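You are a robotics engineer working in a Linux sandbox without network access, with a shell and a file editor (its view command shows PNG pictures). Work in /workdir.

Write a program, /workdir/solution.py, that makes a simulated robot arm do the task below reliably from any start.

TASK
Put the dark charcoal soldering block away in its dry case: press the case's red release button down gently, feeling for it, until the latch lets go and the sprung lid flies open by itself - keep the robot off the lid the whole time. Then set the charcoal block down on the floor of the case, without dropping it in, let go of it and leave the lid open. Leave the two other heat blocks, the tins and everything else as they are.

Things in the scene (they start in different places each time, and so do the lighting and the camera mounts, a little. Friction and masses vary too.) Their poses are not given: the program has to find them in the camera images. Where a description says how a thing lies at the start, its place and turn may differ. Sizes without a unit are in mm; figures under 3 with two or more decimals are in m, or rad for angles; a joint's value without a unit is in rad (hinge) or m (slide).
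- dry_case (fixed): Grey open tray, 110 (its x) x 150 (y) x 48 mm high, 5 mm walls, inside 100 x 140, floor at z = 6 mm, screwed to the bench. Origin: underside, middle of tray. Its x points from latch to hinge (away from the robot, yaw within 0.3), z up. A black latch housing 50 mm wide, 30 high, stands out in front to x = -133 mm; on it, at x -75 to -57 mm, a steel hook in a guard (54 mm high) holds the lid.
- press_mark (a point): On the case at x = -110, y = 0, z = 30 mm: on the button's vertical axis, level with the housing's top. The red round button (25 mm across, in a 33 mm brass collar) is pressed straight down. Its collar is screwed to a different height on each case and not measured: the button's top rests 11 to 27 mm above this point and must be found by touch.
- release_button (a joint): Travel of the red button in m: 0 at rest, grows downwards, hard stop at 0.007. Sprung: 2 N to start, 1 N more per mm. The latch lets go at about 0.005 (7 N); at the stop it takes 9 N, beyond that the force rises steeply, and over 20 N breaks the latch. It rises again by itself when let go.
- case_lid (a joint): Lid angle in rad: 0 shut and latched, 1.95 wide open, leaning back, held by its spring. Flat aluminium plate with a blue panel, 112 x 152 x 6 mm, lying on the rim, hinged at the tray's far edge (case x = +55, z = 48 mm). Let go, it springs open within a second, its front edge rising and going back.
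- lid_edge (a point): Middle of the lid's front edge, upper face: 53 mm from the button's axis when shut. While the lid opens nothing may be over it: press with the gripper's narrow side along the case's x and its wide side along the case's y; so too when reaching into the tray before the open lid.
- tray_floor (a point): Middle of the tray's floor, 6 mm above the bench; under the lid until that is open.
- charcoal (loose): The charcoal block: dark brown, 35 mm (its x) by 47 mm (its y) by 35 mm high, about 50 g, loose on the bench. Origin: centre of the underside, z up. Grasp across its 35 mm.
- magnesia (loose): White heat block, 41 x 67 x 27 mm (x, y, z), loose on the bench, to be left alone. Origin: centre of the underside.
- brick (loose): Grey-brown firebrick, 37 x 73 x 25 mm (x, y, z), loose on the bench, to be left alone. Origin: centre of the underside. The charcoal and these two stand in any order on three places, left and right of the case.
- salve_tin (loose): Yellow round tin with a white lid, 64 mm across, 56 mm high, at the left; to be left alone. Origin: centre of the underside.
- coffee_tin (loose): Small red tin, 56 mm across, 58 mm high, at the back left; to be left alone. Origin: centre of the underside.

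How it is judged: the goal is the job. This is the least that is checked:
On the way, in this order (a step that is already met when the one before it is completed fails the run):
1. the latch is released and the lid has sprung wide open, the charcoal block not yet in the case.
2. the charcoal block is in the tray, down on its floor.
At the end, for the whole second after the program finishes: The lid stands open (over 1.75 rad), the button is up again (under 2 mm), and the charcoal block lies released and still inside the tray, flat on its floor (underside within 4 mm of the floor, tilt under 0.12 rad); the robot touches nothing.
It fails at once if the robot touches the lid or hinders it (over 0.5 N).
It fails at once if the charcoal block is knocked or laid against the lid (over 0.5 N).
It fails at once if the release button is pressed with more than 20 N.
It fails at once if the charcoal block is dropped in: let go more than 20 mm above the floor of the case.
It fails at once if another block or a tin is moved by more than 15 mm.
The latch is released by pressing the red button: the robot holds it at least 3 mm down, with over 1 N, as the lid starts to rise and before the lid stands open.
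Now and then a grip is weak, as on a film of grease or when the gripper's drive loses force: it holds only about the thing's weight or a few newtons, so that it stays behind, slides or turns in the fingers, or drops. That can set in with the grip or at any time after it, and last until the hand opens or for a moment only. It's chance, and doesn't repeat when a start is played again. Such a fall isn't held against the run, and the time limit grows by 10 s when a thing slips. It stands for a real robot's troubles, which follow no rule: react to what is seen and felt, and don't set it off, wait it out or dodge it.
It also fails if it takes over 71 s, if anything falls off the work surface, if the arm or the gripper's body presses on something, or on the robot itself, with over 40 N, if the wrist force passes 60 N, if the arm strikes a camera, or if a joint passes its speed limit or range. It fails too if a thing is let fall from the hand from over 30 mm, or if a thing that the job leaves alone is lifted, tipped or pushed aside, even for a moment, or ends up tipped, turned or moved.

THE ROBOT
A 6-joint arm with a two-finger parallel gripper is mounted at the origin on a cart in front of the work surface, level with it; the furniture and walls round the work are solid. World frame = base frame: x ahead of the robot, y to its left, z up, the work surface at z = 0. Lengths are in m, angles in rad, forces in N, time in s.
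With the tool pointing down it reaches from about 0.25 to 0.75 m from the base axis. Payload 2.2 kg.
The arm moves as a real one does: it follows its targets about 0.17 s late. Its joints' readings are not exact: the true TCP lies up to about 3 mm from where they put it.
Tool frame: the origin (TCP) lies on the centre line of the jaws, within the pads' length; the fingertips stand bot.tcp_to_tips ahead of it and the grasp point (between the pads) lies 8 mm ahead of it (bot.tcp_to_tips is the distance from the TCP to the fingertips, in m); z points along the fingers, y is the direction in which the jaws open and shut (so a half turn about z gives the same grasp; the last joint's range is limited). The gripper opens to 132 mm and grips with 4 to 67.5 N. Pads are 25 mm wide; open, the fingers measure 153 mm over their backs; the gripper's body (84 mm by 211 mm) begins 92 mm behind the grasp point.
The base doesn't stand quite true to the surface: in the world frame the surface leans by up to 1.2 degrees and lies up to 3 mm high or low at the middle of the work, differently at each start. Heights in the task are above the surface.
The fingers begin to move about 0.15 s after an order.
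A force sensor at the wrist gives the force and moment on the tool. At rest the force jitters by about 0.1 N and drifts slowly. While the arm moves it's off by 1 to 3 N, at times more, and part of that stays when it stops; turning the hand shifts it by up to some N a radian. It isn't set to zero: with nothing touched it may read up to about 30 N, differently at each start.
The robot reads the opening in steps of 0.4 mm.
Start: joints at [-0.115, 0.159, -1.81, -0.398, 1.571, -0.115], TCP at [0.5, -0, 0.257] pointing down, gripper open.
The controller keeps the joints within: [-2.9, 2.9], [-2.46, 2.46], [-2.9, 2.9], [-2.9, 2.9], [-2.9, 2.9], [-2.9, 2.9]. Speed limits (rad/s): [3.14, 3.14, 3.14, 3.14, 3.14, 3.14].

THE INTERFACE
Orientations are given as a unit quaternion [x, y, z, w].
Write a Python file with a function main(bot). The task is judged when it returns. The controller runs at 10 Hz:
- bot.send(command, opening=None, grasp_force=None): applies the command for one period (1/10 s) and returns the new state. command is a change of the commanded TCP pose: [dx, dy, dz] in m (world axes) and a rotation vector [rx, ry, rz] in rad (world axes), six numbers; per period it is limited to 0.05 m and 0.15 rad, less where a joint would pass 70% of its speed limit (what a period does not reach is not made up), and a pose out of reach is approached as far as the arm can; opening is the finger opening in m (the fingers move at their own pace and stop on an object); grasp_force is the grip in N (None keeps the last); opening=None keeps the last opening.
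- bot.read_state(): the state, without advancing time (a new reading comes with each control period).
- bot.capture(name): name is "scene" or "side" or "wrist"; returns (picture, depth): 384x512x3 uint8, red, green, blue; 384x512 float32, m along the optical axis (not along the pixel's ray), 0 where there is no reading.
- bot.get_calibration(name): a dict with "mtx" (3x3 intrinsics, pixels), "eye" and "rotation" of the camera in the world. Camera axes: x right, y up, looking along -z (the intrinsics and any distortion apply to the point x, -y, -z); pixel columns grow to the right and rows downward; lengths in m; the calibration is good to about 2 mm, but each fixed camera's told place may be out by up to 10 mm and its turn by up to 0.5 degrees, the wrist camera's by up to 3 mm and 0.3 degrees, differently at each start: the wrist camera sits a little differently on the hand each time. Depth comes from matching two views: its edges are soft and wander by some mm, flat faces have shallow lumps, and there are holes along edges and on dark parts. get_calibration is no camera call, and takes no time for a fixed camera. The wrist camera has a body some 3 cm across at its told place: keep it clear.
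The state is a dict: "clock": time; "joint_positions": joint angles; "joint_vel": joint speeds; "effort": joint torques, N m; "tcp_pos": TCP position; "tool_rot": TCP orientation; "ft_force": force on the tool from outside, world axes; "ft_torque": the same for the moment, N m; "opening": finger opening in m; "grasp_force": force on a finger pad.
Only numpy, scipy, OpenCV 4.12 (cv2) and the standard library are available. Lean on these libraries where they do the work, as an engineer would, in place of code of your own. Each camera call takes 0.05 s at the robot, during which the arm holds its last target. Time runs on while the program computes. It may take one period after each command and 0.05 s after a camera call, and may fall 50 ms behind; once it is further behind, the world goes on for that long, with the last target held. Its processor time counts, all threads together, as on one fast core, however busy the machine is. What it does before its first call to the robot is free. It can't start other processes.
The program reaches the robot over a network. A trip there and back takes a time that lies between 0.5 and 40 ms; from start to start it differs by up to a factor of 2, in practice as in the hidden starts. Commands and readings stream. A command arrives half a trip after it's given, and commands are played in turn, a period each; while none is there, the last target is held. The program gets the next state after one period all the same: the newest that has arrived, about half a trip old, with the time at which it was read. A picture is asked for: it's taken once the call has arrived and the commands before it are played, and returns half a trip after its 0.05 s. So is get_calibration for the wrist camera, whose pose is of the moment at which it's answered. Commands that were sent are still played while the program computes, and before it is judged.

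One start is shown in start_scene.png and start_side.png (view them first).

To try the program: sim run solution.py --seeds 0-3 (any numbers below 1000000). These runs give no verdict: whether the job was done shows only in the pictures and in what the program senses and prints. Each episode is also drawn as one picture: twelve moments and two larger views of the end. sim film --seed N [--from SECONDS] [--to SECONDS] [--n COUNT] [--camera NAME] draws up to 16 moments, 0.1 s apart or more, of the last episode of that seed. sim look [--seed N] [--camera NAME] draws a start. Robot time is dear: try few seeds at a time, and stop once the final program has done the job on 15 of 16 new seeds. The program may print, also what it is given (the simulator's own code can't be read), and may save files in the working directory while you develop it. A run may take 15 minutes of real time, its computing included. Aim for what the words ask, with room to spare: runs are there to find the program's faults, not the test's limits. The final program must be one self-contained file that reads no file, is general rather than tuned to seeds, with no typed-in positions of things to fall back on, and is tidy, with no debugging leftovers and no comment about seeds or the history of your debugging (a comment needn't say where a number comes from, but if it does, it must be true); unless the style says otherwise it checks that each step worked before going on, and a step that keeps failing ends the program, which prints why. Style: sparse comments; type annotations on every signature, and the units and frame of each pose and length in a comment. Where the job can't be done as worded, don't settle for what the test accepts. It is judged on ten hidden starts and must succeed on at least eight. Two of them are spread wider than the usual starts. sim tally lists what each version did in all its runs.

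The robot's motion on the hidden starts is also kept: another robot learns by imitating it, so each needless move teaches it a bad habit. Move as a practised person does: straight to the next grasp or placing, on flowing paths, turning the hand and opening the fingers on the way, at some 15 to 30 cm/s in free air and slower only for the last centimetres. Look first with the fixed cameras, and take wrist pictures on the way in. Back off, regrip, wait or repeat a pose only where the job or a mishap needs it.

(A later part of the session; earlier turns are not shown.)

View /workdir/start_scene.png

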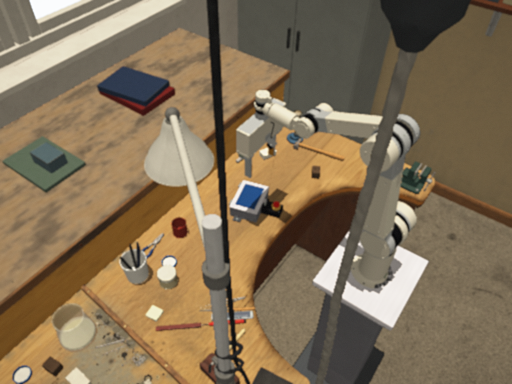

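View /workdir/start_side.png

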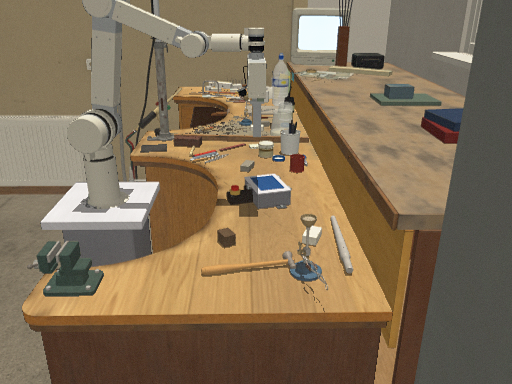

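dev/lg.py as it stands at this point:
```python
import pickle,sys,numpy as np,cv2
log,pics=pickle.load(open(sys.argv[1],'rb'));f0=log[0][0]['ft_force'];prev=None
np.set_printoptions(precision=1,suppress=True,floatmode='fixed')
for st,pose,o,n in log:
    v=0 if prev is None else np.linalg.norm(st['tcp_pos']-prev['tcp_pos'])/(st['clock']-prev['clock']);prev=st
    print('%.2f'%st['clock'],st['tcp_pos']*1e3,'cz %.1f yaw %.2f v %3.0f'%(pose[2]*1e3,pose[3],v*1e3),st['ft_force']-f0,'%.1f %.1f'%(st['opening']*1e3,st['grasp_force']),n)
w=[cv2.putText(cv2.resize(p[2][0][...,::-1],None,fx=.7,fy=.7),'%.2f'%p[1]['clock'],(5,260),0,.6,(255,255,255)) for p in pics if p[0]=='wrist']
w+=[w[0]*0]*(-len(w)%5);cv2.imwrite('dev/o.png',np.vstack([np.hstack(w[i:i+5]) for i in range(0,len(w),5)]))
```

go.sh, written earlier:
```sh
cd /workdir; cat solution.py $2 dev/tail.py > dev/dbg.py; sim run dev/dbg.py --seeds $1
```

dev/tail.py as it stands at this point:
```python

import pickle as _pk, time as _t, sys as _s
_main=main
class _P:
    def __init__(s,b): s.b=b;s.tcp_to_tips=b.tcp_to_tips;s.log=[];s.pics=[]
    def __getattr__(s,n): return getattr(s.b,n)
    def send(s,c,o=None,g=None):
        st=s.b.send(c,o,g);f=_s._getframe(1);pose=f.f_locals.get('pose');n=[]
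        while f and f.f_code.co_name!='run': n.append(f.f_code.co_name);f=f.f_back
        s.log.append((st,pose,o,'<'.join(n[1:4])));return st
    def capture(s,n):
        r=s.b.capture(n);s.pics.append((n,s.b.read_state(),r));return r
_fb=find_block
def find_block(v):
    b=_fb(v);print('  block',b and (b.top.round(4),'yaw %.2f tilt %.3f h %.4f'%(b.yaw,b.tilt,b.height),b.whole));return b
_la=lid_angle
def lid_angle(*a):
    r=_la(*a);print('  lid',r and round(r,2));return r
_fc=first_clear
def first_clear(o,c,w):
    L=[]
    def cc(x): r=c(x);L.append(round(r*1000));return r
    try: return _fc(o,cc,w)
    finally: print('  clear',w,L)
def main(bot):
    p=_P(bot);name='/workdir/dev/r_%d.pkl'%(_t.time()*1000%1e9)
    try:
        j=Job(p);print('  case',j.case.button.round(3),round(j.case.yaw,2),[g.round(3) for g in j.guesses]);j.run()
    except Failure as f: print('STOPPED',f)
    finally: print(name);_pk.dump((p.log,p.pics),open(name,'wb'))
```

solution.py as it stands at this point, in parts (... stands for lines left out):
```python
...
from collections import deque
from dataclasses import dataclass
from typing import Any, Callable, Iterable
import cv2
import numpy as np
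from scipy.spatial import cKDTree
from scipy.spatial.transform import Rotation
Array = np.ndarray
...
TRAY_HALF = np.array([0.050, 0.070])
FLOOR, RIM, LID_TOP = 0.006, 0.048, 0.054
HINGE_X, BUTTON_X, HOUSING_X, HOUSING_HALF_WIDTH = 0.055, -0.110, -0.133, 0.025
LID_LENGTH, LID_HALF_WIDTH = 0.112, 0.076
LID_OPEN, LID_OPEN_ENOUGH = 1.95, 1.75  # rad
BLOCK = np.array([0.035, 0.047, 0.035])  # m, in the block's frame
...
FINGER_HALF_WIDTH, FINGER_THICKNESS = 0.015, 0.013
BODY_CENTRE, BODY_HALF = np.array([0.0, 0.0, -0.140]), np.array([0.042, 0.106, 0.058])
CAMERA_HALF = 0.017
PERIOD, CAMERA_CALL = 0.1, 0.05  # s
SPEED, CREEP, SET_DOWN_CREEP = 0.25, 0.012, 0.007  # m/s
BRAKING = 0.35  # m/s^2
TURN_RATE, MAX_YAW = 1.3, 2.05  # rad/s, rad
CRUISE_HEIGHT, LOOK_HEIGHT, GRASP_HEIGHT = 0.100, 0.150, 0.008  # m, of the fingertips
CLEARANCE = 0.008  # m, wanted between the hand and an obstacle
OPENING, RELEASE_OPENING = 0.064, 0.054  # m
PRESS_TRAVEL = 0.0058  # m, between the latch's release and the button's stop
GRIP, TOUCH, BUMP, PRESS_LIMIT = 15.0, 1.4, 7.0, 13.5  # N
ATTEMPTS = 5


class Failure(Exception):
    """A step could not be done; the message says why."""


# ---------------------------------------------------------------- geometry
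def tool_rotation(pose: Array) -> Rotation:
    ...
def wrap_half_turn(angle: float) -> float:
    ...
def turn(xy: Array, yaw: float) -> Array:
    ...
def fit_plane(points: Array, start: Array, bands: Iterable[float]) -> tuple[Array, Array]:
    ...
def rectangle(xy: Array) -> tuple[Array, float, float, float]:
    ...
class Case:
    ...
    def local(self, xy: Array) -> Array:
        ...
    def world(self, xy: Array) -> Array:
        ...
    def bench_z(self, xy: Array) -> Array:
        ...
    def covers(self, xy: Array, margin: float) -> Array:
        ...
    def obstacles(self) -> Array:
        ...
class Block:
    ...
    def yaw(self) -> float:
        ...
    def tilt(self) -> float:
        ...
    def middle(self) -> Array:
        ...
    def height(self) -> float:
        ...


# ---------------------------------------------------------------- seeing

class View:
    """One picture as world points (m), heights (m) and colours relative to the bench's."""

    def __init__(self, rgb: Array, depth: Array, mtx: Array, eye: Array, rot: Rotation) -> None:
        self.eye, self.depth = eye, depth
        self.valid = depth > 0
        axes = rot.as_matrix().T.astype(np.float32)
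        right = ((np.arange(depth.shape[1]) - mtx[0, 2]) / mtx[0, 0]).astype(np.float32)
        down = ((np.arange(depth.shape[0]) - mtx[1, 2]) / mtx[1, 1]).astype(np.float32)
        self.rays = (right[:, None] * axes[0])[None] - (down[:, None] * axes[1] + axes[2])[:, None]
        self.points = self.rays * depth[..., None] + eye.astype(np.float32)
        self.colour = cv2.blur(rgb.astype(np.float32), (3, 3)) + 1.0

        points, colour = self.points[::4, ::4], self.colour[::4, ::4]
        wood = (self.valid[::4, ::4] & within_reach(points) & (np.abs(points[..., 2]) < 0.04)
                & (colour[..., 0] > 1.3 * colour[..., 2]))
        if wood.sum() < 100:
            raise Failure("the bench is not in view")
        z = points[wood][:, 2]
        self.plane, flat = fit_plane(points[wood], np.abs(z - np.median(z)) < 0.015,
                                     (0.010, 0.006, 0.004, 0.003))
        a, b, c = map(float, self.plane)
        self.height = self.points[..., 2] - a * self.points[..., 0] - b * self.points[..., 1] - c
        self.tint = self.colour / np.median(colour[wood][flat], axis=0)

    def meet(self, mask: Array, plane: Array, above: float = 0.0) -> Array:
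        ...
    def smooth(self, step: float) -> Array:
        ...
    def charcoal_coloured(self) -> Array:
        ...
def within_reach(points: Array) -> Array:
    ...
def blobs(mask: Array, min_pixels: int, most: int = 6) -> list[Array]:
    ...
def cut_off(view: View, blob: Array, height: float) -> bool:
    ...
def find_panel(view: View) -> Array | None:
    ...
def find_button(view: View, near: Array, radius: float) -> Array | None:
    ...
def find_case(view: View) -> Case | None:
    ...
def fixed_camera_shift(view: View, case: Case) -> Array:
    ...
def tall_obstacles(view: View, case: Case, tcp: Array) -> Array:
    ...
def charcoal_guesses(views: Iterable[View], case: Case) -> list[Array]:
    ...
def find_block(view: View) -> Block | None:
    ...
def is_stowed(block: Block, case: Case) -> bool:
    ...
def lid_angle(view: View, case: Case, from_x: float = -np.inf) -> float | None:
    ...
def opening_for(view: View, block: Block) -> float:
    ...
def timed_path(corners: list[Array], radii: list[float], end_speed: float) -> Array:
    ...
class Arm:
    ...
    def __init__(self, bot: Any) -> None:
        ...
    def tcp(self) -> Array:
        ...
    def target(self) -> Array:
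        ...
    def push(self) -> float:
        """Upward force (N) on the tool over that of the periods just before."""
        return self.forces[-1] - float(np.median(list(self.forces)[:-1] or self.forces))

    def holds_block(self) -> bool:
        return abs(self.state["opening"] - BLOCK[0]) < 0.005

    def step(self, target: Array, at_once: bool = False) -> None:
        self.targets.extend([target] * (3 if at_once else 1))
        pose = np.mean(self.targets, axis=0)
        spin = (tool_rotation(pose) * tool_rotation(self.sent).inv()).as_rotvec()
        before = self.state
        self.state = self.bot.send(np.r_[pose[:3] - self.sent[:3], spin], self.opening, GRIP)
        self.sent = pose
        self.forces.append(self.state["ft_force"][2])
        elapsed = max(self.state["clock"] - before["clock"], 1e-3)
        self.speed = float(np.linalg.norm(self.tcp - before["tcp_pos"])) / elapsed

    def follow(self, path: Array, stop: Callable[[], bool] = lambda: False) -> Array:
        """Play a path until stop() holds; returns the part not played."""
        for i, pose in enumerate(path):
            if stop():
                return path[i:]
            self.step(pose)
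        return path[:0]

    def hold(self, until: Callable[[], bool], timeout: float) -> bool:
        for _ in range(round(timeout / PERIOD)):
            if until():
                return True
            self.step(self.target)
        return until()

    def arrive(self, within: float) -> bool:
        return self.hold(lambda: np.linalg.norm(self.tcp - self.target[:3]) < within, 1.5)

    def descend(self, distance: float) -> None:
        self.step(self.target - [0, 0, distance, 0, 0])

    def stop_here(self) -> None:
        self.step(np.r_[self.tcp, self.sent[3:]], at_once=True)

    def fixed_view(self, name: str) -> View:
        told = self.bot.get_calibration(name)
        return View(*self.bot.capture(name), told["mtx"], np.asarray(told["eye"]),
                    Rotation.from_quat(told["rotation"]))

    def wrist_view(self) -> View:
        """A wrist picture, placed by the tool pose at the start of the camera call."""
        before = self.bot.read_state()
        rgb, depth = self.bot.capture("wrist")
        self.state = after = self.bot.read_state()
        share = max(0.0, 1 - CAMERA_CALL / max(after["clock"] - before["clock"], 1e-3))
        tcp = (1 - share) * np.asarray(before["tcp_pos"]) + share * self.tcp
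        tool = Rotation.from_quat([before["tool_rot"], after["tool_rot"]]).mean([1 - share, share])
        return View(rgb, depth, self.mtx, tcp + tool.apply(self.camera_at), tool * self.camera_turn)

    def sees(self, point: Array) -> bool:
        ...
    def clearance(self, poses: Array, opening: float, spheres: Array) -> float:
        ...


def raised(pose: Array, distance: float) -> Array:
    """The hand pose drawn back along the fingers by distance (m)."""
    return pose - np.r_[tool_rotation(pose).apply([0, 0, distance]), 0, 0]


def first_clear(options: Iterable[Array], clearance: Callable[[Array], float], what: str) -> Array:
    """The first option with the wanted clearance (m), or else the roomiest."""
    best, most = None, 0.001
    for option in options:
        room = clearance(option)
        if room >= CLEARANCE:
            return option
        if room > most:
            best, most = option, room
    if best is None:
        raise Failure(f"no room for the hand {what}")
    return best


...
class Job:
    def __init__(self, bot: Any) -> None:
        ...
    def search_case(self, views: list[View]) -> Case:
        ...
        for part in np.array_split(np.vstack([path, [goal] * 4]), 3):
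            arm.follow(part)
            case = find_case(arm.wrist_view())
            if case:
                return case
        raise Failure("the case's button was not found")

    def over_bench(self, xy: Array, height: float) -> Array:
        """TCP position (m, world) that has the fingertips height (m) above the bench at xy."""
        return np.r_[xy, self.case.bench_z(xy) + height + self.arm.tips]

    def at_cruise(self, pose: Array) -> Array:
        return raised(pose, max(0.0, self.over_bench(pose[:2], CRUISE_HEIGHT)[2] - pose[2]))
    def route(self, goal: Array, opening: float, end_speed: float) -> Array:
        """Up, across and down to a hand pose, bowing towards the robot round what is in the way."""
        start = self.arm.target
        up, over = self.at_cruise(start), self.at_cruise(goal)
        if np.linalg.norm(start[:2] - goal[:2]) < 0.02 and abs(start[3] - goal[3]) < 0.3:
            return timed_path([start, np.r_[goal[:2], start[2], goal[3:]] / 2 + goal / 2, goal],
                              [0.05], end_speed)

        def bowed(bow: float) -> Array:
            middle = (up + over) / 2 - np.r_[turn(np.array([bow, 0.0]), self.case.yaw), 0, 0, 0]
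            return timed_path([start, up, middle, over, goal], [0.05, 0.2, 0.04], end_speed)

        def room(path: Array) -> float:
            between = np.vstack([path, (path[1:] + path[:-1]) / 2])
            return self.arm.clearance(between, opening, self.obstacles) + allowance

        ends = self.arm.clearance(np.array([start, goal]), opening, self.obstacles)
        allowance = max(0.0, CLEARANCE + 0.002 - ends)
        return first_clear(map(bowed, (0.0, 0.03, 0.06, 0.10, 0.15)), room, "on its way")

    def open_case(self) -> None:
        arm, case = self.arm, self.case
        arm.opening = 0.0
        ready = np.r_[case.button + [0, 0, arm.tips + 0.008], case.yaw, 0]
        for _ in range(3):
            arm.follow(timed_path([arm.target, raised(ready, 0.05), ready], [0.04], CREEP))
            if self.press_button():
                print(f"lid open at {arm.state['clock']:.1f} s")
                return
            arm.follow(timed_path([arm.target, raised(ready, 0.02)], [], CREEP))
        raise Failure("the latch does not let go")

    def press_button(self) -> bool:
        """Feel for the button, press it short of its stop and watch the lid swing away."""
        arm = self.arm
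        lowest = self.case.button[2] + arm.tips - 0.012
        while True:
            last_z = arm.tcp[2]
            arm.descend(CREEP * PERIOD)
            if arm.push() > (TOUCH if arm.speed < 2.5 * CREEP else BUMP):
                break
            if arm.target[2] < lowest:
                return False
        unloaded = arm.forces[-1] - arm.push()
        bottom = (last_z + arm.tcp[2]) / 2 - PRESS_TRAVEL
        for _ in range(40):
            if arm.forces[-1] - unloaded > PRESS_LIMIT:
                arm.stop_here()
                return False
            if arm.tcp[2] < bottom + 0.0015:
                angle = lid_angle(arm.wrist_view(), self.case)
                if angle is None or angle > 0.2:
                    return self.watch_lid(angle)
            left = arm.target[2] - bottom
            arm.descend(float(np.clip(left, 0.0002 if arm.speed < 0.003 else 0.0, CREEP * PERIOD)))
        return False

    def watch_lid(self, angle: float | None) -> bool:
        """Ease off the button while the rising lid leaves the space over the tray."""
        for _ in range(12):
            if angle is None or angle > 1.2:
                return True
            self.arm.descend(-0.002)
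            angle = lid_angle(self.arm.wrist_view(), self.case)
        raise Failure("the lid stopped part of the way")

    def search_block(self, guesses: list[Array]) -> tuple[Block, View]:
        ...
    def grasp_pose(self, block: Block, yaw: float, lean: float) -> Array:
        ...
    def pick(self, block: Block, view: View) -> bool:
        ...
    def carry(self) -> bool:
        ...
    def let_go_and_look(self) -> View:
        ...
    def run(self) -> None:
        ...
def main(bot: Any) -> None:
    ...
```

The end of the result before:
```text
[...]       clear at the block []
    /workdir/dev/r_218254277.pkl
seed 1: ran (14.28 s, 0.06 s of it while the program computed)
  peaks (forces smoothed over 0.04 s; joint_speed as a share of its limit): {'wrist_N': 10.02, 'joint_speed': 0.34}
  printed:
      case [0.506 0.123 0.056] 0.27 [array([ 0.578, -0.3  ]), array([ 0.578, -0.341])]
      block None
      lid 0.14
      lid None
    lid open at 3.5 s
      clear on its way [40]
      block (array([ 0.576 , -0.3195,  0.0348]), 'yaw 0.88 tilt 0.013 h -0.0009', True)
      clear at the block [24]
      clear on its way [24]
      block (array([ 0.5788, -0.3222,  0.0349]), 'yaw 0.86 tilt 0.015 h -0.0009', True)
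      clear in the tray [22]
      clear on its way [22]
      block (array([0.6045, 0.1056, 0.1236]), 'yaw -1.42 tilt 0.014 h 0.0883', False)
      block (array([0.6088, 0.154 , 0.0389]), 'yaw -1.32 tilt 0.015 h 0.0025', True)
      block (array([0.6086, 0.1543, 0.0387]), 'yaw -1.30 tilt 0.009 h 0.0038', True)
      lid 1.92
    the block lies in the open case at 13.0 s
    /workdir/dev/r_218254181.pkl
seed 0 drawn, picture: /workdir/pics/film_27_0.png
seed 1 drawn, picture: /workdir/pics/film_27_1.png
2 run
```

```bash
cd /workdir; sed -i 's/round(r\*1000)/round(min(r,1)*1000)/' dev/tail.py; python3 dev/lg.py dev/r_218254181.pkl
```

View /workdir/dev/o.png

View /workdir/pics/film_27_1.png

```text
0.38 [499.5   0.0 256.6] cz 251.2 yaw 0.01 v   0 [0.0 0.0 0.0] 132.5 0.0 follow<open_case
0.48 [500.7   1.1 256.9] cz 240.3 yaw 0.04 v  16 [ 0.2 -0.5  1.7] 129.0 0.0 follow<open_case
0.58 [501.8   7.9 250.8] cz 224.0 yaw 0.07 v  92 [0.3 1.4 1.9] 106.3 0.0 follow<open_case
0.68 [502.2  20.1 237.9] cz 207.7 yaw 0.11 v 177 [-0.1  0.4 -0.9] 78.4 0.0 follow<open_case
0.78 [503.0  35.1 222.7] cz 191.4 yaw 0.14 v 213 [ 0.3 -0.2 -1.1] 50.1 0.0 follow<open_case
0.88 [503.9  51.0 206.7] cz 175.2 yaw 0.18 v 226 [-0.7 -0.2  0.2] 21.9 0.0 follow<open_case
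0.98 [504.8  67.2 190.6] cz 158.8 yaw 0.21 v 229 [ 0.9 -0.4  0.1] 3.2 0.0 follow<open_case
1.08 [505.7  82.9 174.3] cz 142.6 yaw 0.24 v 226 [-1.5  0.8  0.9] 0.4 0.0 follow<open_case
1.18 [506.4  96.8 158.1] cz 127.1 yaw 0.25 v 214 [-1.5  0.2 -0.7] 0.4 0.0 follow<open_case
1.28 [506.9 107.7 142.2] cz 113.2 yaw 0.26 v 193 [0.7 1.4 0.6] 0.4 0.0 follow<open_case
1.38 [507.1 115.1 127.1] cz 101.7 yaw 0.27 v 167 [1.4 1.3 0.7] 0.4 0.0 follow<open_case
1.48 [507.1 119.3 113.8] cz 93.0 yaw 0.27 v 140 [0.9 1.0 0.4] 0.4 0.0 follow<open_case
1.58 [507.1 121.3 102.9] cz 87.2 yaw 0.27 v 111 [-0.2  1.4 -1.1] 0.4 0.0 follow<open_case
1.68 [507.0 122.2  94.6] cz 84.0 yaw 0.27 v  83 [-0.0  0.3 -0.1] 0.4 0.0 descend<press_button<open_case
1.78 [506.8 122.7  88.9] cz 82.3 yaw 0.27 v  57 [-0.4  0.6  0.2] 0.4 0.0 descend<press_button<open_case
1.88 [506.7 123.0  85.5] cz 81.1 yaw 0.27 v  34 [-0.3  0.7  0.7] 0.4 0.0 descend<press_button<open_case
1.98 [506.7 123.2  83.5] cz 79.9 yaw 0.27 v  20 [0.1 0.3 0.3] 0.4 0.0 descend<press_button<open_case
2.08 [506.7 123.3  82.1] cz 78.7 yaw 0.27 v  15 [0.7 0.7 0.3] 0.4 0.0 descend<press_button<open_case
2.18 [506.7 123.4  80.8] cz 77.5 yaw 0.27 v  13 [ 0.5  0.7 -0.1] 0.4 0.0 descend<press_button<open_case
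2.28 [506.6 123.4  79.4] cz 76.3 yaw 0.27 v  13 [0.8 0.4 0.5] 0.4 0.0 descend<press_button<open_case
2.38 [506.6 123.4  78.2] cz 75.1 yaw 0.27 v  13 [0.5 0.3 0.3] 0.4 0.0 descend<press_button<open_case
2.48 [506.6 123.4  76.9] cz 73.9 yaw 0.27 v  12 [ 0.4  0.5 -0.2] 0.4 0.0 descend<press_button<open_case
2.58 [506.5 123.4  75.7] cz 72.7 yaw 0.27 v  12 [0.2 0.7 0.2] 0.4 0.0 descend<press_button<open_case
2.68 [506.5 123.4  74.5] cz 71.5 yaw 0.27 v  12 [ 0.4 -0.0  0.5] 0.4 0.0 descend<press_button<open_case
2.78 [506.6 123.4  73.4] cz 70.3 yaw 0.27 v  11 [-2.9  0.1  5.7] 0.4 2.5 descend<press_button<open_case
2.88 [506.6 123.4  72.4] cz 69.2 yaw 0.27 v  10 [-4.1  0.1  6.5] 0.4 3.1 descend<press_button<open_case
2.98 [506.6 123.4  71.3] cz 68.5 yaw 0.27 v  11 [-4.8 -0.2  7.3] 0.4 3.6 descend<press_button<open_case
3.08 [506.5 123.4  70.4] cz 68.2 yaw 0.27 v   9 [-5.0 -0.5  8.1] 0.4 4.0 descend<press_button<open_case
3.18 [506.5 123.4  69.8] cz 68.2 yaw 0.27 v   6 [-5.2 -0.2  8.5] 0.4 4.1 descend<press_button<open_case
3.28 [506.5 123.4  69.6] cz 68.2 yaw 0.27 v   3 [-5.0 -0.2  8.3] 0.4 4.1 descend<press_button<open_case
3.45 [506.5 123.4  69.3] cz 68.1 yaw 0.27 v   1 [-4.2  0.1  6.7] 0.4 3.2 descend<press_button<open_case
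3.62 [506.5 123.4  69.3] cz 75.9 yaw 0.27 v   0 [-4.1 -0.2  6.7] 0.4 3.2 follow<search_block
3.73 [506.2 123.0  70.0] cz 90.7 yaw 0.27 v   9 [ 3.8 -3.2  3.2] 3.6 2.1 follow<search_block
3.83 [501.9 122.3  75.6] cz 109.2 yaw 0.27 v  71 [-0.0  0.6 -1.8] 26.7 0.0 follow<search_block
3.92 [502.5 116.5  89.8] cz 121.2 yaw 0.27 v 153 [-2.0  1.2 -2.5] 53.7 0.0 follow<search_block
4.03 [505.2 103.9 105.2] cz 127.2 yaw 0.27 v 201 [-1.5  1.8  0.1] 62.9 0.0 follow<search_block
4.12 [507.7  85.6 115.9] cz 130.3 yaw 0.27 v 214 [0.0 0.4 1.0] 63.7 0.0 follow<search_block
4.22 [510.1  63.9 121.9] cz 132.9 yaw 0.27 v 226 [ 0.8 -0.5 -0.7] 64.1 0.0 follow<search_block
4.33 [512.5  40.9 125.5] cz 135.6 yaw 0.27 v 234 [1.0 0.1 0.4] 64.1 0.0 follow<search_block
4.42 [515.0  17.5 128.4] cz 138.2 yaw 0.27 v 237 [ 0.3 -1.0  1.8] 64.1 0.0 follow<search_block
4.53 [517.6  -6.1 131.0] cz 140.9 yaw 0.27 v 238 [3.0 1.0 1.0] 64.1 0.0 follow<search_block
4.62 [520.4 -29.7 134.4] cz 143.5 yaw 0.27 v 240 [2.6 0.2 0.3] 64.1 0.0 follow<search_block
4.72 [523.4 -53.4 139.1] cz 146.2 yaw 0.27 v 244 [ 1.0 -0.3  1.3] 64.1 0.0 follow<search_block
4.83 [526.6 -77.2 143.6] cz 148.8 yaw 0.27 v 244 [ 0.6  1.0 -0.7] 64.1 0.0 follow<search_block
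4.92 [ 529.2 -100.8  146.4] cz 151.4 yaw 0.27 v 240 [-0.3  0.6 -1.0] 64.1 0.0 follow<search_block
5.03 [ 531.8 -124.5  149.0] cz 154.1 yaw 0.27 v 239 [-0.3 -0.8  0.5] 64.1 0.0 follow<search_block
5.12 [ 534.5 -148.2  151.6] cz 156.7 yaw 0.27 v 240 [ 0.8 -0.7  0.7] 64.1 0.0 follow<search_block
5.29 [ 538.4 -182.8  155.5] cz 156.8 yaw 0.23 v 210 [-0.6 -0.8 -0.1] 64.1 0.0 follow<pick
5.39 [ 540.3 -199.3  156.5] cz 154.2 yaw 0.15 v 167 [-1.4 -0.1 -1.5] 64.1 0.0 follow<pick
5.49 [ 543.6 -216.6  156.0] cz 149.1 yaw 0.03 v 176 [ 0.6 -0.0  0.5] 64.1 0.0 follow<pick
5.59 [ 547.4 -231.7  152.9] cz 143.9 yaw -0.09 v 158 [ 0.9  1.0 -0.2] 64.1 0.0 follow<pick
5.69 [ 551.5 -245.0  148.3] cz 138.8 yaw -0.21 v 147 [-0.7 -0.4 -1.1] 64.1 0.0 follow<pick
5.79 [ 555.8 -257.7  143.2] cz 133.6 yaw -0.33 v 143 [-0.3  0.6 -0.9] 64.1 0.0 follow<pick
5.89 [ 560.3 -270.3  138.1] cz 127.1 yaw -0.46 v 143 [-0.9 -0.1 -1.0] 64.1 0.0 follow<pick
5.99 [ 565.0 -282.8  132.4] cz 115.7 yaw -0.57 v 146 [-2.4 -1.9  0.5] 64.1 0.0 follow<pick
6.09 [ 568.7 -294.5  123.7] cz 99.5 yaw -0.64 v 150 [-0.1  0.2  1.6] 64.1 0.0 follow<pick
6.27 [ 572.4 -308.2  102.7] cz 80.9 yaw -0.68 v 145 [-1.0 -0.3  1.2] 64.1 0.0 follow<pick
6.37 [ 574.6 -312.7   92.0] cz 64.4 yaw -0.70 v 117 [-1.7  0.0 -0.2] 64.1 0.0 follow<pick
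6.47 [ 576.1 -315.5   76.9] cz 50.8 yaw -0.71 v 154 [-1.0 -0.5 -0.7] 64.1 0.0 follow<pick
6.57 [ 577.3 -317.3   62.0] cz 40.2 yaw -0.71 v 151 [-1.8  0.5  0.1] 64.1 0.0 follow<pick
6.67 [ 578.4 -319.2   49.6] cz 32.6 yaw -0.71 v 126 [-1.6 -1.3  0.5] 64.1 0.0 follow<pick
6.77 [ 579.1 -320.7   40.2] cz 28.4 yaw -0.71 v  96 [-1.2 -0.9  0.2] 64.1 0.0 hold<pick
6.87 [ 579.6 -321.8   34.1] cz 26.9 yaw -0.71 v  63 [-0.3  0.1 -0.3] 64.1 0.0 hold<pick
6.97 [ 579.8 -322.5   30.8] cz 26.9 yaw -0.71 v  34 [-1.5 -0.1  0.6] 64.1 0.0 hold<pick
7.07 [ 580.0 -322.9   29.6] cz 26.9 yaw -0.71 v  13 [-0.8 -0.4  0.0] 64.1 0.0 hold<pick
7.17 [ 580.2 -323.0   29.3] cz 26.9 yaw -0.71 v   3 [-1.0 -0.3  0.2] 60.9 0.0 hold<pick
7.27 [ 579.8 -322.8   28.9] cz 26.9 yaw -0.71 v   6 [-0.9 -0.7  0.2] 37.8 0.0 hold<pick
7.37 [ 579.8 -322.7   28.8] cz 26.9 yaw -0.71 v   1 [-1.1  0.1  2.9] 35.0 14.9 hold<pick
7.47 [ 579.8 -322.7   28.8] cz 35.1 yaw -0.71 v   0 [-0.4 -0.3  3.3] 35.0 14.9 follow<carry
7.57 [ 579.1 -322.3   28.9] cz 51.7 yaw -0.71 v   8 [-1.3 -1.3 -1.2] 35.0 14.9 follow<carry
7.67 [ 576.4 -320.4   35.6] cz 76.1 yaw -0.71 v  75 [-1.4 -2.5 -2.1] 35.0 14.9 follow<carry
7.77 [ 574.5 -319.2   52.4] cz 97.2 yaw -0.69 v 170 [-1.1 -2.0  0.2] 35.0 14.9 follow<carry
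7.87 [ 573.9 -317.5   73.9] cz 111.3 yaw -0.65 v 215 [-2.7 -1.2 -0.4] 35.0 14.9 follow<carry
7.97 [ 576.8 -309.5   95.0] cz 117.6 yaw -0.61 v 227 [-0.1 -0.4  1.4] 35.0 14.9 follow<carry
8.07 [ 579.6 -293.3  109.2] cz 118.9 yaw -0.55 v 218 [-2.9  1.6  0.3] 35.0 14.9 follow<carry
8.17 [ 580.5 -270.1  114.4] cz 118.9 yaw -0.50 v 238 [-0.2 -1.6 -0.0] 35.0 14.9 follow<carry
8.27 [ 580.9 -244.8  115.3] cz 119.0 yaw -0.45 v 253 [-1.7 -0.3 -0.3] 35.0 14.9 follow<carry
8.37 [ 582.6 -220.1  116.0] cz 119.1 yaw -0.40 v 247 [-1.6 -0.1  0.7] 35.0 14.9 follow<carry
8.47 [ 584.3 -195.5  116.3] cz 119.1 yaw -0.35 v 247 [ 0.1 -0.4 -1.9] 35.0 14.9 follow<carry
8.57 [ 586.0 -170.8  116.4] cz 119.2 yaw -0.30 v 247 [-0.7  0.2 -1.5] 35.0 14.9 follow<carry
8.67 [ 587.7 -146.1  116.6] cz 119.3 yaw -0.25 v 247 [-1.7  0.5 -1.4] 35.0 14.9 follow<carry
8.77 [ 589.5 -121.4  116.7] cz 119.4 yaw -0.20 v 247 [ 0.3 -0.9 -0.5] 35.0 14.9 follow<carry
8.87 [591.2 -96.8 116.8] cz 119.4 yaw -0.14 v 247 [-1.2 -1.8 -0.7] 35.0 14.9 follow<carry
8.97 [592.9 -72.1 116.9] cz 119.5 yaw -0.09 v 247 [-0.8 -1.6 -0.7] 35.0 14.9 follow<carry
9.07 [594.7 -47.4 117.0] cz 119.6 yaw -0.04 v 247 [-0.1 -0.2 -0.8] 35.0 14.9 follow<carry
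9.17 [596.1 -22.7 117.0] cz 119.6 yaw 0.01 v 247 [-0.2 -0.2 -0.5] 35.0 14.9 follow<carry
9.27 [596.5   2.0 117.0] cz 119.7 yaw 0.06 v 248 [-0.4  0.4 -0.8] 35.0 14.9 follow<carry
9.37 [598.6  26.6 119.4] cz 119.8 yaw 0.11 v 248 [-0.4 -1.6  0.4] 35.0 14.9 follow<carry
9.47 [601.0  51.3 120.9] cz 119.3 yaw 0.16 v 248 [-1.2  1.2 -0.6] 35.0 14.9 follow<carry
9.57 [602.8  75.8 120.8] cz 114.6 yaw 0.21 v 246 [0.2 1.3 1.2] 35.0 14.9 follow<carry
9.67 [604.7  99.6 118.8] cz 103.4 yaw 0.25 v 240 [ 1.3 -0.3  0.5] 35.0 14.9 follow<carry
9.83 [605.0 129.2 106.6] cz 87.2 yaw 0.26 v 192 [0.6 0.3 0.4] 35.0 14.9 follow<carry
9.93 [607.4 139.5  98.1] cz 71.0 yaw 0.27 v 137 [1.0 0.9 0.1] 35.0 14.9 follow<carry
10.03 [609.0 146.4  84.6] cz 58.1 yaw 0.27 v 152 [ 0.6  0.2 -0.8] 35.0 14.9 follow<carry
10.13 [611.2 149.5  72.1] cz 48.6 yaw 0.27 v 131 [1.4 0.3 0.2] 35.0 14.9 follow<carry
10.23 [611.0 150.3  59.9] cz 42.4 yaw 0.27 v 122 [ 0.7 -0.1  1.3] 35.0 14.9 follow<carry
10.33 [609.8 150.7  50.1] cz 39.2 yaw 0.27 v  99 [ 1.1 -0.6 -0.9] 35.0 14.9 descend<carry
10.43 [609.3 151.0  44.0] cz 37.8 yaw 0.27 v  61 [0.3 0.2 0.2] 35.0 14.9 descend<carry
10.53 [609.1 151.3  40.9] cz 37.1 yaw 0.27 v  31 [ 0.5 -0.1 -0.8] 35.0 14.9 descend<carry
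10.63 [609.1 151.5  39.3] cz 36.4 yaw 0.27 v  16 [ 0.5  0.2 -0.8] 35.0 14.9 descend<carry
10.73 [609.0 151.6  38.4] cz 35.7 yaw 0.27 v  10 [ 0.2  0.1 -0.4] 35.0 14.9 descend<carry
10.83 [608.9 151.6  37.5] cz 35.0 yaw 0.27 v   9 [ 0.0  0.5 -0.3] 35.0 14.9 descend<carry
10.93 [608.9 151.6  36.7] cz 34.3 yaw 0.27 v   8 [ 0.3  0.2 -0.0] 35.0 14.9 descend<carry
11.03 [608.8 151.6  35.9] cz 33.6 yaw 0.27 v   8 [0.2 0.2 0.1] 35.0 14.9 descend<carry
11.13 [608.8 151.6  35.1] cz 32.9 yaw 0.27 v   8 [ 0.3  0.4 -0.1] 35.0 14.9 descend<carry
11.23 [608.7 151.6  34.4] cz 32.2 yaw 0.27 v   7 [ 0.3  0.3 -0.1] 35.0 14.9 descend<carry
11.33 [608.7 151.6  33.7] cz 31.5 yaw 0.27 v   7 [ 0.2  0.6 -0.3] 35.0 14.9 descend<carry
11.43 [608.7 151.6  33.0] cz 30.8 yaw 0.27 v   7 [-0.3  0.1  1.2] 35.0 14.8 descend<carry
11.53 [609.2 151.7  32.9] cz 30.1 yaw 0.27 v   5 [-0.7 -0.3  4.9] 35.0 14.8 descend<carry
11.63 [609.6 151.8  32.9] cz 32.9 yaw 0.27 v   4 [-1.3  0.1  8.1] 35.0 14.8 stop_here<carry
11.81 [609.6 151.8  32.9] cz 32.9 yaw 0.27 v   0 [-1.3  0.1  7.6] 35.0 14.8 hold<let_go_and_look
11.91 [609.3 151.7  32.5] cz 32.9 yaw 0.27 v   5 [-0.6  0.2 -0.8] 38.2 0.0 hold<let_go_and_look
12.01 [608.6 151.6  32.1] cz 32.9 yaw 0.27 v   7 [ 1.0 -0.2  0.7] 51.7 0.0 hold<let_go_and_look
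12.11 [608.0 151.5  31.6] cz 40.4 yaw 0.27 v   9 [ 0.5  0.1 -0.1] 53.7 0.0 follow<let_go_and_look
12.21 [606.0 151.2  31.5] cz 54.2 yaw 0.27 v  19 [ 0.1  0.6 -0.7] 54.1 0.0 follow<let_go_and_look
12.31 [606.6 151.3  41.0] cz 73.4 yaw 0.27 v  95 [ 1.0  0.2 -1.3] 54.1 0.0 follow<let_go_and_look
12.41 [608.3 151.5  57.8] cz 89.5 yaw 0.27 v 169 [-0.2 -0.4  1.5] 54.1 0.0 follow<let_go_and_look
12.51 [609.0 151.6  75.0] cz 102.3 yaw 0.27 v 172 [-1.0  0.7  2.8] 54.1 0.0 follow<let_go_and_look
12.61 [609.2 151.7  90.1] cz 112.2 yaw 0.27 v 151 [0.3 0.6 0.7] 54.1 0.0 follow<let_go_and_look
12.71 [609.3 151.7 102.4] cz 117.7 yaw 0.27 v 123 [-0.3 -0.7  2.2] 54.1 0.0 hold<arrive<let_go_and_look
12.81 [609.5 151.7 111.6] cz 120.0 yaw 0.27 v  92 [0.2 0.5 0.6] 54.1 0.0 hold<arrive<let_go_and_look
12.91 [609.6 151.7 117.2] cz 120.0 yaw 0.27 v  56 [1.0 0.3 0.6] 54.1 0.0 hold<arrive<let_go_and_look
```

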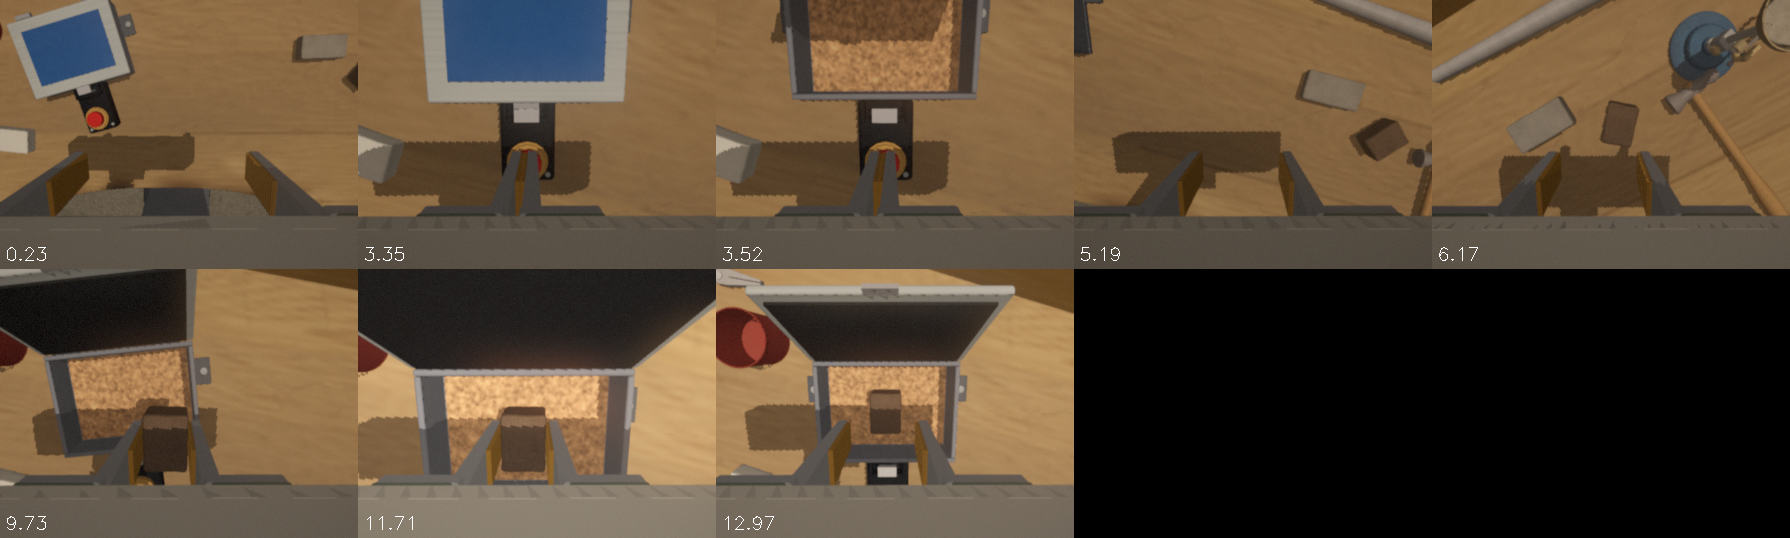

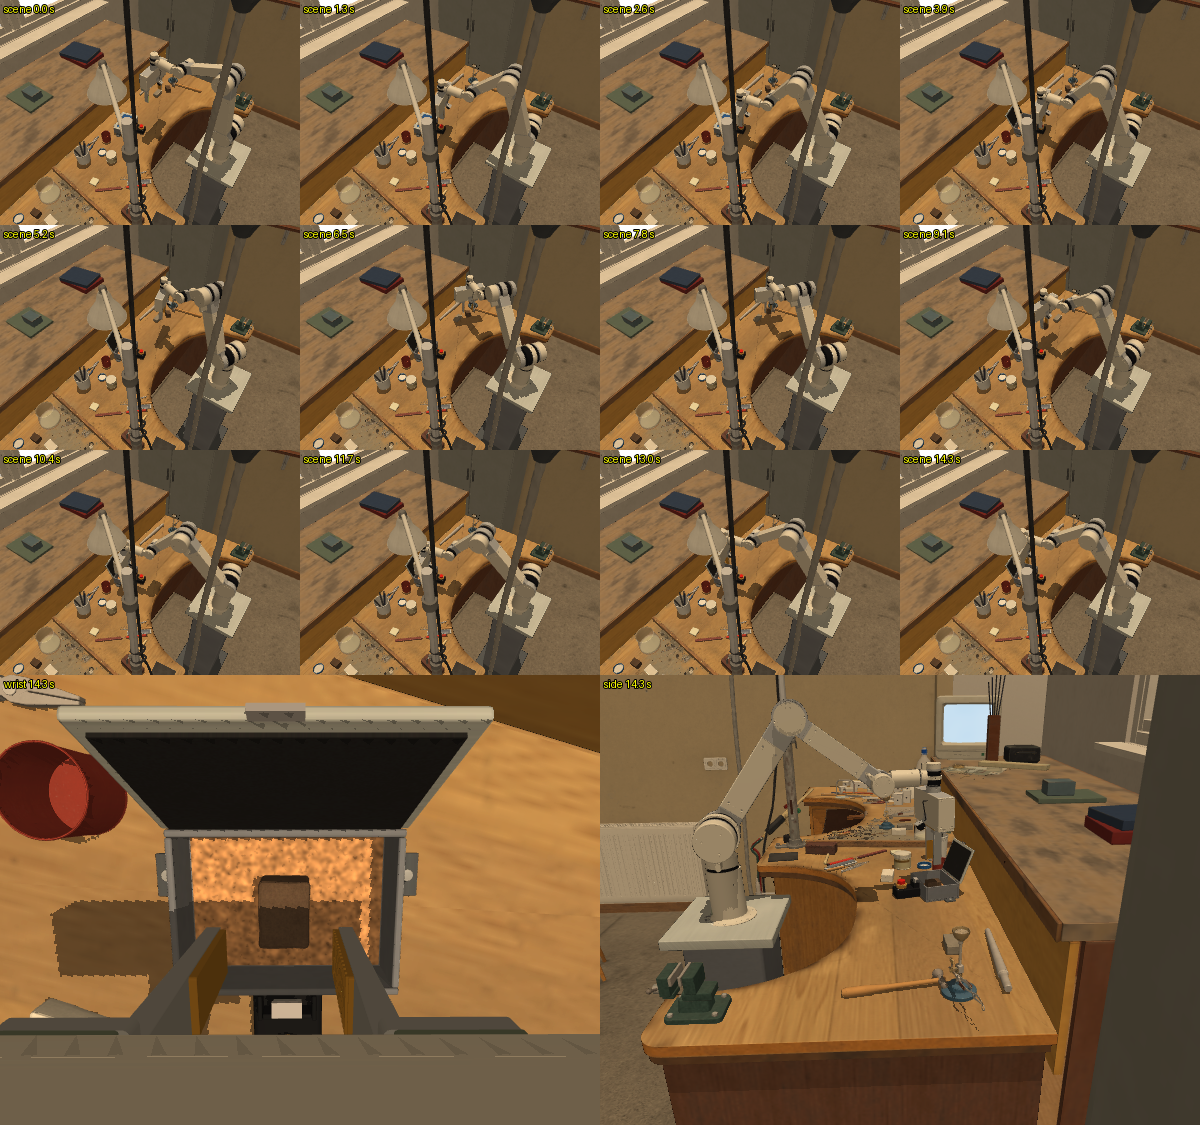

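```bash
cd /workdir; python3 - <<'E'
s=open('solution.py').read()
def rep(a,b):
    global s
    assert s.count(a)==1,a
    s=s.replace(a,b)
def between(a,b,new):
    global s
    i=s.index(a);j=s.index(b,i);s=s[:i]+new+s[j:]
rep("""    def __init__(self, rgb: Array, depth: Array, mtx: Array, eye: Array, rot: Rotation) -> None:
""","""    def __init__(self, rgb: Array, depth: Array, mtx: Array, eye: Array, rot: Rotation,
                 case: Case | None = None) -> None:
""")
rep("""        if wood.sum() < 100:""","""        if case:  # the tray's cork floor would pass for bench
            wood[wood] = ~case.covers(points[wood][:, :2], 0.005)
        if wood.sum() < 100:""")
rep("def wrist_view(self) -> View:","def wrist_view(self, case: Case | None = None) -> View:")
rep("""        return View(rgb, depth, self.mtx, tcp + tool.apply(self.camera_at), tool * self.camera_turn)""",
"""        eye = tcp + tool.apply(self.camera_at)
        return View(rgb, depth, self.mtx, eye, tool * self.camera_turn, case)""")
rep('''    def step(self, target''','''    def feels_touch(self) -> bool:
        """The sensor is off by some N in fast motion, so a light touch counts only at a creep."""
        return self.push() > (TOUCH if self.speed < 2.5 * CREEP else BUMP)

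    def step(self, target''')
between("    def follow(","    def hold(",'''    def follow(self, path: Array, stop: Callable[[], bool] = lambda: False) -> Array:
        """Play a path of hand poses until stop() holds; returns the part not played."""
        for i, pose in enumerate(path):
            if stop():
                return path[i:]
            self.step(pose)
        return path[:0]

''')
rep('''def first_clear(''','''def split_off_end(path: Array, distance: float) -> tuple[Array, Array]:
    """The path up to where it comes within distance (m) of its end for good, and the rest."""
    far = np.flatnonzero(np.linalg.norm(path[:, :3] - path[-1, :3], axis=1) > distance)
    cut = min(far[-1] + 2, len(path) - 1) if len(far) else 0
    return path[:cut], path[cut:]


def first_clear(''')
between("        if np.linalg.norm(start[:2] - goal[:2]) < 0.02","\n        def bowed","")
between("    def open_case(","def main(",'''    def headroom(self, pose: Array, opening: float) -> float:
        """Clearance (m) on the way down to a hand pose."""
        return self.arm.clearance(np.linspace(pose, self.at_cruise(pose), 5), opening, self.obstacles)

    def open_case(self) -> None:
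        arm, case = self.arm, self.case
        arm.opening = 0.0
        ready = np.r_[case.button + [0, 0, arm.tips + 0.008], case.yaw, 0]
        arm.follow(timed_path([arm.target, raised(ready, 0.05), ready], [0.04], CREEP))
        for _ in range(3):
            if self.press_button():
                self.watch_lid()
                arm.follow(timed_path([arm.target, raised(ready, 0.015)], [], SPEED))
                print(f"lid open at {arm.state['clock']:.1f} s")
                return
            arm.follow(timed_path([arm.target, ready], [], CREEP))
            arm.arrive(0.003)
        raise Failure("the latch does not let go")

    def press_button(self) -> bool:
        """Feel for the button and press it short of its stop; whether the lid began to rise."""
        arm = self.arm
        lowest = self.case.button[2] + arm.tips - 0.016
        bottom, unloaded = None, 0.0
        while arm.target[2] > lowest:
            if bottom is None:
                last_z = arm.tcp[2]
                arm.descend(CREEP * PERIOD)
                if arm.feels_touch():
                    unloaded = arm.forces[-1] - arm.push()
                    bottom = (last_z + arm.tcp[2]) / 2 - PRESS_TRAVEL
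                continue
            load = arm.forces[-1] - unloaded
            if load > PRESS_LIMIT:
                arm.stop_here()
            if load > PRESS_LIMIT or arm.tcp[2] < bottom + 0.002:
                angle = lid_angle(self.look(), self.case)
                if angle is None or angle > 0.2:
                    return True
            if load > PRESS_LIMIT:
                return False
            nudge = 0.0002 if arm.speed < 0.003 else 0.0
            arm.descend(float(np.clip(arm.target[2] - bottom, nudge, CREEP * PERIOD)))
            if load < TOUCH / 2:
                bottom = None
        return False

    def watch_lid(self) -> None:
        """Stay on the button until the rising lid has left the space over the tray."""
        for _ in range(10):
            if self.lid is None or self.lid > 1.2:
                return
            self.arm.step(self.arm.target)
            self.lid = lid_angle(self.look(), self.case)
        raise Failure("the lid stopped part of the way")

    def search_block(self, guesses: list[Array]) -> tuple[Block, View]:
        """Head for each guess (m, world xy) in turn, looking with the wrist camera on the way."""
        arm, case = self.arm, self.case
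        beside_case = [case.world([x, y]) for y in (-0.24, 0.24) for x in (-0.10, 0.0)]
        arm.opening = OPENING
        for xy in guesses[:3] + beside_case:
            yaw = arm.target[3]
            goal = np.r_[self.over_bench(xy - turn(np.array([0.03, 0]), yaw), LOOK_HEIGHT), yaw, 0]
            point = np.r_[xy, case.bench_z(xy) + BLOCK[2]]
            path = np.vstack([self.route(goal, OPENING, CREEP), [goal] * 4])
            while len(path):
                arm.follow(path[:2])
                path = arm.follow(path[2:], lambda: arm.sees(point))
                view = self.look()
                block = find_block(view)
                if block and block.whole:
                    return block, view
        raise Failure("the charcoal block was not found")

    def grasp_pose(self, block: Block, yaw: float, lean: float) -> Array:
        return raised(np.r_[block.middle, yaw, lean], self.arm.tips + GRASP_HEIGHT - BLOCK[2] / 2)

    def reach_block(self, block: Block, view: View) -> bool:
        """Bring the open fingers down astride the block's 35 mm; False if they meet something."""
        arm = self.arm
        arm.opening = opening = opening_for(view, block)
        yaws = [block.yaw + k * np.pi / 2 for k in (-3, -1, 1, 3)]
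        options = [(yaw, lean) for yaw in yaws if abs(yaw) < MAX_YAW for lean in GRASP_LEANS]
        options.sort(key=lambda o: abs(o[0] - arm.target[3]) + abs(o[0] - self.case.yaw) + 15 * o[1])
        goal = first_clear((self.grasp_pose(block, *option) for option in options),
                           lambda pose: self.headroom(pose, opening), "at the block")
        way, rest = split_off_end(self.route(goal, opening, 0.03), 0.065)
        arm.follow(way)
        if opening < OPENING - 0.006:
            arm.arrive(0.004)
        closer = find_block(self.look())
        if closer and closer.whole:
            yaw = goal[3] + wrap_half_turn(closer.yaw + np.pi / 2 - goal[3])
            blend = np.minimum(np.linspace(0, 3, len(rest) + 1)[1:, None], 1)
            rest = rest + blend * (self.grasp_pose(closer, yaw, goal[4]) - goal)
        arm.follow(rest, lambda: arm.push() > BUMP)
        there = arm.hold(lambda: arm.push() > BUMP or arm.lag() < 0.007, 1.5)
        if there and arm.push() <= BUMP:
            return True
        arm.stop_here()
        return False

    def grip(self) -> bool:
        """Close on the block, once more if the grip feels weak; whether it is held."""
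        arm = self.arm
        for regrip in (False, True):
            if regrip:
                self.let_go()
            arm.opening = 0.0
            if arm.hold(lambda: arm.state["grasp_force"] > GRIP / 2
                        or arm.state["opening"] < BLOCK[0] - 0.005, 0.8):
                break
        return arm.holds_block()

    def carry(self) -> bool:
        """Take the block over the tray and set it down on the floor; False if it is lost."""
        arm, case = self.arm, self.case
        options = [np.r_[self.over_bench(case.world([x, 0.0]), FLOOR + GRASP_HEIGHT), case.yaw, lean]
                   for x, lean in TRAY_SPOTS]
        goal = first_clear(options, lambda pose: self.headroom(pose, RELEASE_OPENING), "in the tray")
        way, _ = split_off_end(self.route(goal, BLOCK[0], SET_DOWN_CREEP), 0.07)
        arm.follow(way, lambda: not arm.holds_block())
        for _ in range(4):
            if not arm.holds_block():
                return False
            view = self.look()
            block = find_block(view)
            tcp = view.eye - tool_rotation(arm.sent).apply(arm.camera_at)
            if block:
                if np.linalg.norm(block.middle - tcp) > 0.045:
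                    return False
                bench_rise = case.bench_z(goal[:2]) - case.bench_z(block.top[:2])
                goal[2] = tcp[2] - block.height + FLOOR + bench_rise
            if tcp[2] - goal[2] < 0.003:
                return True
            self.lower(goal)
        raise Failure("the block does not get down to the tray's floor")

    def lower(self, goal: Array) -> None:
        """Go down to a hand pose, creeping at the end, until the block is felt to land."""
        arm = self.arm
        near = raised(goal, 0.002)
        if arm.target[2] > near[2]:
            corner = raised(near, (arm.target[2] - near[2]) * 0.6)
            arm.follow(timed_path([arm.target, corner, near], [0.02], SET_DOWN_CREEP),
                       lambda: not arm.holds_block() or arm.push() > BUMP)
        while arm.holds_block() and not arm.feels_touch() and arm.target[2] > goal[2] - 0.007:
            arm.descend(SET_DOWN_CREEP * PERIOD)
        arm.stop_here()

    def let_go(self) -> None:
        arm = self.arm
        arm.opening = min(RELEASE_OPENING, arm.opening or RELEASE_OPENING)
        if not arm.hold(lambda: arm.state["opening"] > BLOCK[0] + 0.006, 2.0):
            raise Failure("the fingers do not open")

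    def draw_up(self) -> None:
        arm = self.arm
        arm.follow(timed_path([arm.target, self.at_cruise(arm.target)], [], 0.05))
        arm.arrive(0.008)

    def run(self) -> None:
        arm, case = self.arm, self.case
        view, guesses = self.first_view, self.guesses
        block = find_block(view)
        self.open_case()
        for _ in range(ATTEMPTS):
            if not (block and block.whole):
                block, view = self.search_block(guesses)
            if not is_stowed(block, case):
                if not (self.reach_block(block, view) and self.grip()):
                    print("the grasp missed")
                elif not self.carry():
                    print("the block slipped from the fingers")
                last_held = arm.tcp[:2]
                self.let_go()
                self.draw_up()
                view = self.look()
                block = find_block(view)
            if block and is_stowed(block, case):
                angle = lid_angle(view, case, HINGE_X)
                if angle is not None and angle < LID_OPEN_ENOUGH:
                    raise Failure(f"the lid stands at only {angle:.2f} rad")
                print(f"the block lies in the open case at {arm.state['clock']:.1f} s")
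                return
            if block:
                guesses = [block.top[:2]]
            else:
                views = [view, arm.fixed_view("side"), arm.fixed_view("scene")]
                guesses = charcoal_guesses(views, case)[:2] + [last_held]
        raise Failure(f"the block is not in the case after {ATTEMPTS} attempts")


''')
# lid watching: hand the last seen angle on
rep('''                angle = lid_angle(self.look(), self.case)
                if angle is None or angle > 0.2:
                    return True
''','''                angle = lid_angle(self.look(), self.case)
                if angle is None or angle > 0.2:
                    self.watch_lid(angle)
                    return True
''')
rep("                self.watch_lid()\n","")
rep("whether the lid began to rise","whether the lid sprang open")
rep("def watch_lid(self) -> None:","def watch_lid(self, angle: float | None) -> None:")
rep("if self.lid is None or self.lid > 1.2:","if angle is None or angle > 1.2:")
rep("self.lid = lid_angle","angle = lid_angle")
rep('''    def over_bench(''','''    def look(self) -> View:
        return self.arm.wrist_view(self.case)

    def over_bench(''')
rep('''    def arrive(self, within: float) -> bool:
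        return self.hold(lambda: np.linalg.norm(self.tcp - self.target[:3]) < within, 1.5)
''','''    def lag(self) -> float:
        """Distance (m) from the TCP to its target."""
        return float(np.linalg.norm(self.tcp - self.target[:3]))

    def arrive(self, within: float) -> None:
        self.hold(lambda: self.lag() < within, 1.0)
''')
rep("ATTEMPTS = 5\n","""GRASP_LEANS = (0.0, 0.07, 0.14, 0.22)  # rad, the least that keeps the hand clear is taken
TRAY_SPOTS = ((-0.004, 0.0), (-0.014, 0.0), (-0.014, 0.05), (-0.012, 0.10))  # case x (m), lean (rad)
ATTEMPTS = 5
""")
open('solution.py','w').write(s)
E
sh dev/go.sh 0,2,3,4
```

```text
seed 0: ran (12.52 s, 0.06 s of it while the program computed)
  peaks (forces smoothed over 0.04 s; joint_speed as a share of its limit): {'wrist_N': 9.46, 'joint_speed': 0.33}
  printed:
      case [0.436 0.017 0.056] -0.29 [array([0.508, 0.344])]
      block None
      lid 0.11
      lid None
    lid open at 3.4 s
      clear on its way [54]
      block (array([0.5103, 0.3407, 0.0442]), 'yaw -1.26 tilt 0.025 h -0.0010', True)
      clear at the block [1000]
      clear on its way [1000]
      block (array([0.5108, 0.3439, 0.0431]), 'yaw -1.25 tilt 0.026 h -0.0011', True)
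      clear in the tray [22]
      clear on its way [22]
      block (array([0.5322, 0.053 , 0.1294]), 'yaw 1.41 tilt 0.018 h 0.0887', True)
      block (array([ 0.538 , -0.0142,  0.0439]), 'yaw 1.28 tilt 0.019 h 0.0042', True)
      block (array([ 0.5382, -0.0129,  0.0439]), 'yaw 1.29 tilt 0.014 h 0.0041', True)
      lid 1.91
    the block lies in the open case at 11.2 s
    /workdir/dev/r_218397871.pkl
seed 2: ran (12.68 s, 0.07 s of it while the program computed)
  peaks (forces smoothed over 0.04 s; joint_speed as a share of its limit): {'wrist_N': 10.04, 'joint_speed': 0.2}
  printed:
      case [0.508 0.1   0.048] -0.25 [array([ 0.605, -0.232])]
      block (array([ 0.6054, -0.2373,  0.0341]), 'yaw 0.36 tilt 0.037 h -0.0017', True)
      lid 0.37
      lid None
    lid open at 3.7 s
      clear at the block [22]
      clear on its way [22]
      block (array([ 0.6072, -0.2382,  0.0326]), 'yaw 0.30 tilt 0.016 h -0.0011', True)
      clear in the tray [22]
      clear on its way [16]
      block (array([0.6111, 0.0046, 0.1264]), 'yaw 1.10 tilt 0.024 h 0.0888', True)
      block (array([0.6136, 0.0738, 0.0419]), 'yaw 1.31 tilt 0.012 h 0.0042', True)
      block (array([0.6137, 0.0738, 0.0422]), 'yaw 1.35 tilt 0.020 h 0.0039', True)
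      lid 1.89
    the block lies in the open case at 11.4 s
    /workdir/dev/r_218397806.pkl
seed 3: ran (12.27 s, 0.06 s of it while the program computed)
  peaks (forces smoothed over 0.04 s; joint_speed as a share of its limit): {'wrist_N': 9.08, 'joint_speed': 0.28}
  printed:
      case [ 0.506 -0.05   0.048] 0.05 [array([ 0.467, -0.249])]
      block (array([ 0.4648, -0.254 ,  0.03  ]), 'yaw 0.38 tilt 0.024 h -0.0006', True)
      lid 0.11
      lid 0.11
      lid 0.11
      lid 0.11
      lid 0.66
      lid None
    lid open at 4.1 s
      clear at the block [1000]
      clear on its way [52]
      block (array([ 0.4657, -0.2575,  0.0312]), 'yaw 0.31 tilt 0.027 h -0.0008', True)
      clear in the tray [22]
      clear on its way [22]
      block (array([ 0.5764, -0.0992,  0.1258]), 'yaw 1.32 tilt 0.027 h 0.0904', True)
      block (array([ 0.6129, -0.0447,  0.0412]), 'yaw -1.52 tilt 0.021 h 0.0044', True)
      block (array([ 0.6122, -0.0436,  0.0405]), 'yaw -1.55 tilt 0.022 h 0.0040', True)
      lid 1.88
    the block lies in the open case at 11.0 s
    /workdir/dev/r_218398013.pkl
seed 4: ran (11.87 s, 0.07 s of it while the program computed)
  peaks (forces smoothed over 0.04 s; joint_speed as a share of its limit): {'wrist_N': 9.14, 'joint_speed': 0.5}
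  printed:
      case [0.43  0.056 0.057] -0.25 [array([ 0.617, -0.166]), array([0.446, 0.001])]
      block (array([ 0.6168, -0.1657,  0.0362]), 'yaw -0.85 tilt 0.007 h -0.0007', True)
      lid 0.52
      lid None
    lid open at 3.3 s
      clear at the block [-2, 2, 7, 11]
      clear on its way [11]
      block (array([ 0.6162, -0.1675,  0.0361]), 'yaw -0.83 tilt 0.025 h -0.0012', False)
      clear in the tray [23]
      clear on its way [-9, 6, 19]
      block (array([ 0.5195, -0.0297,  0.125 ]), 'yaw -1.52 tilt 0.172 h 0.0831', False)
      block (array([0.532 , 0.0282, 0.0457]), 'yaw 1.33 tilt 0.218 h 0.0038', False)
      block (array([0.5286, 0.0317, 0.041 ]), 'yaw 1.42 tilt 0.013 h 0.0041', True)
      lid 1.91
    the block lies in the open case at 10.6 s
    /workdir/dev/r_218397874.pkl
seed 0 drawn, picture: /workdir/pics/film_31_0.png
seed 2 drawn, picture: /workdir/pics/film_31_2.png
seed 3 drawn, picture: /workdir/pics/film_31_3.png
seed 4 drawn, picture: /workdir/pics/film_31_4.png
4 run
```

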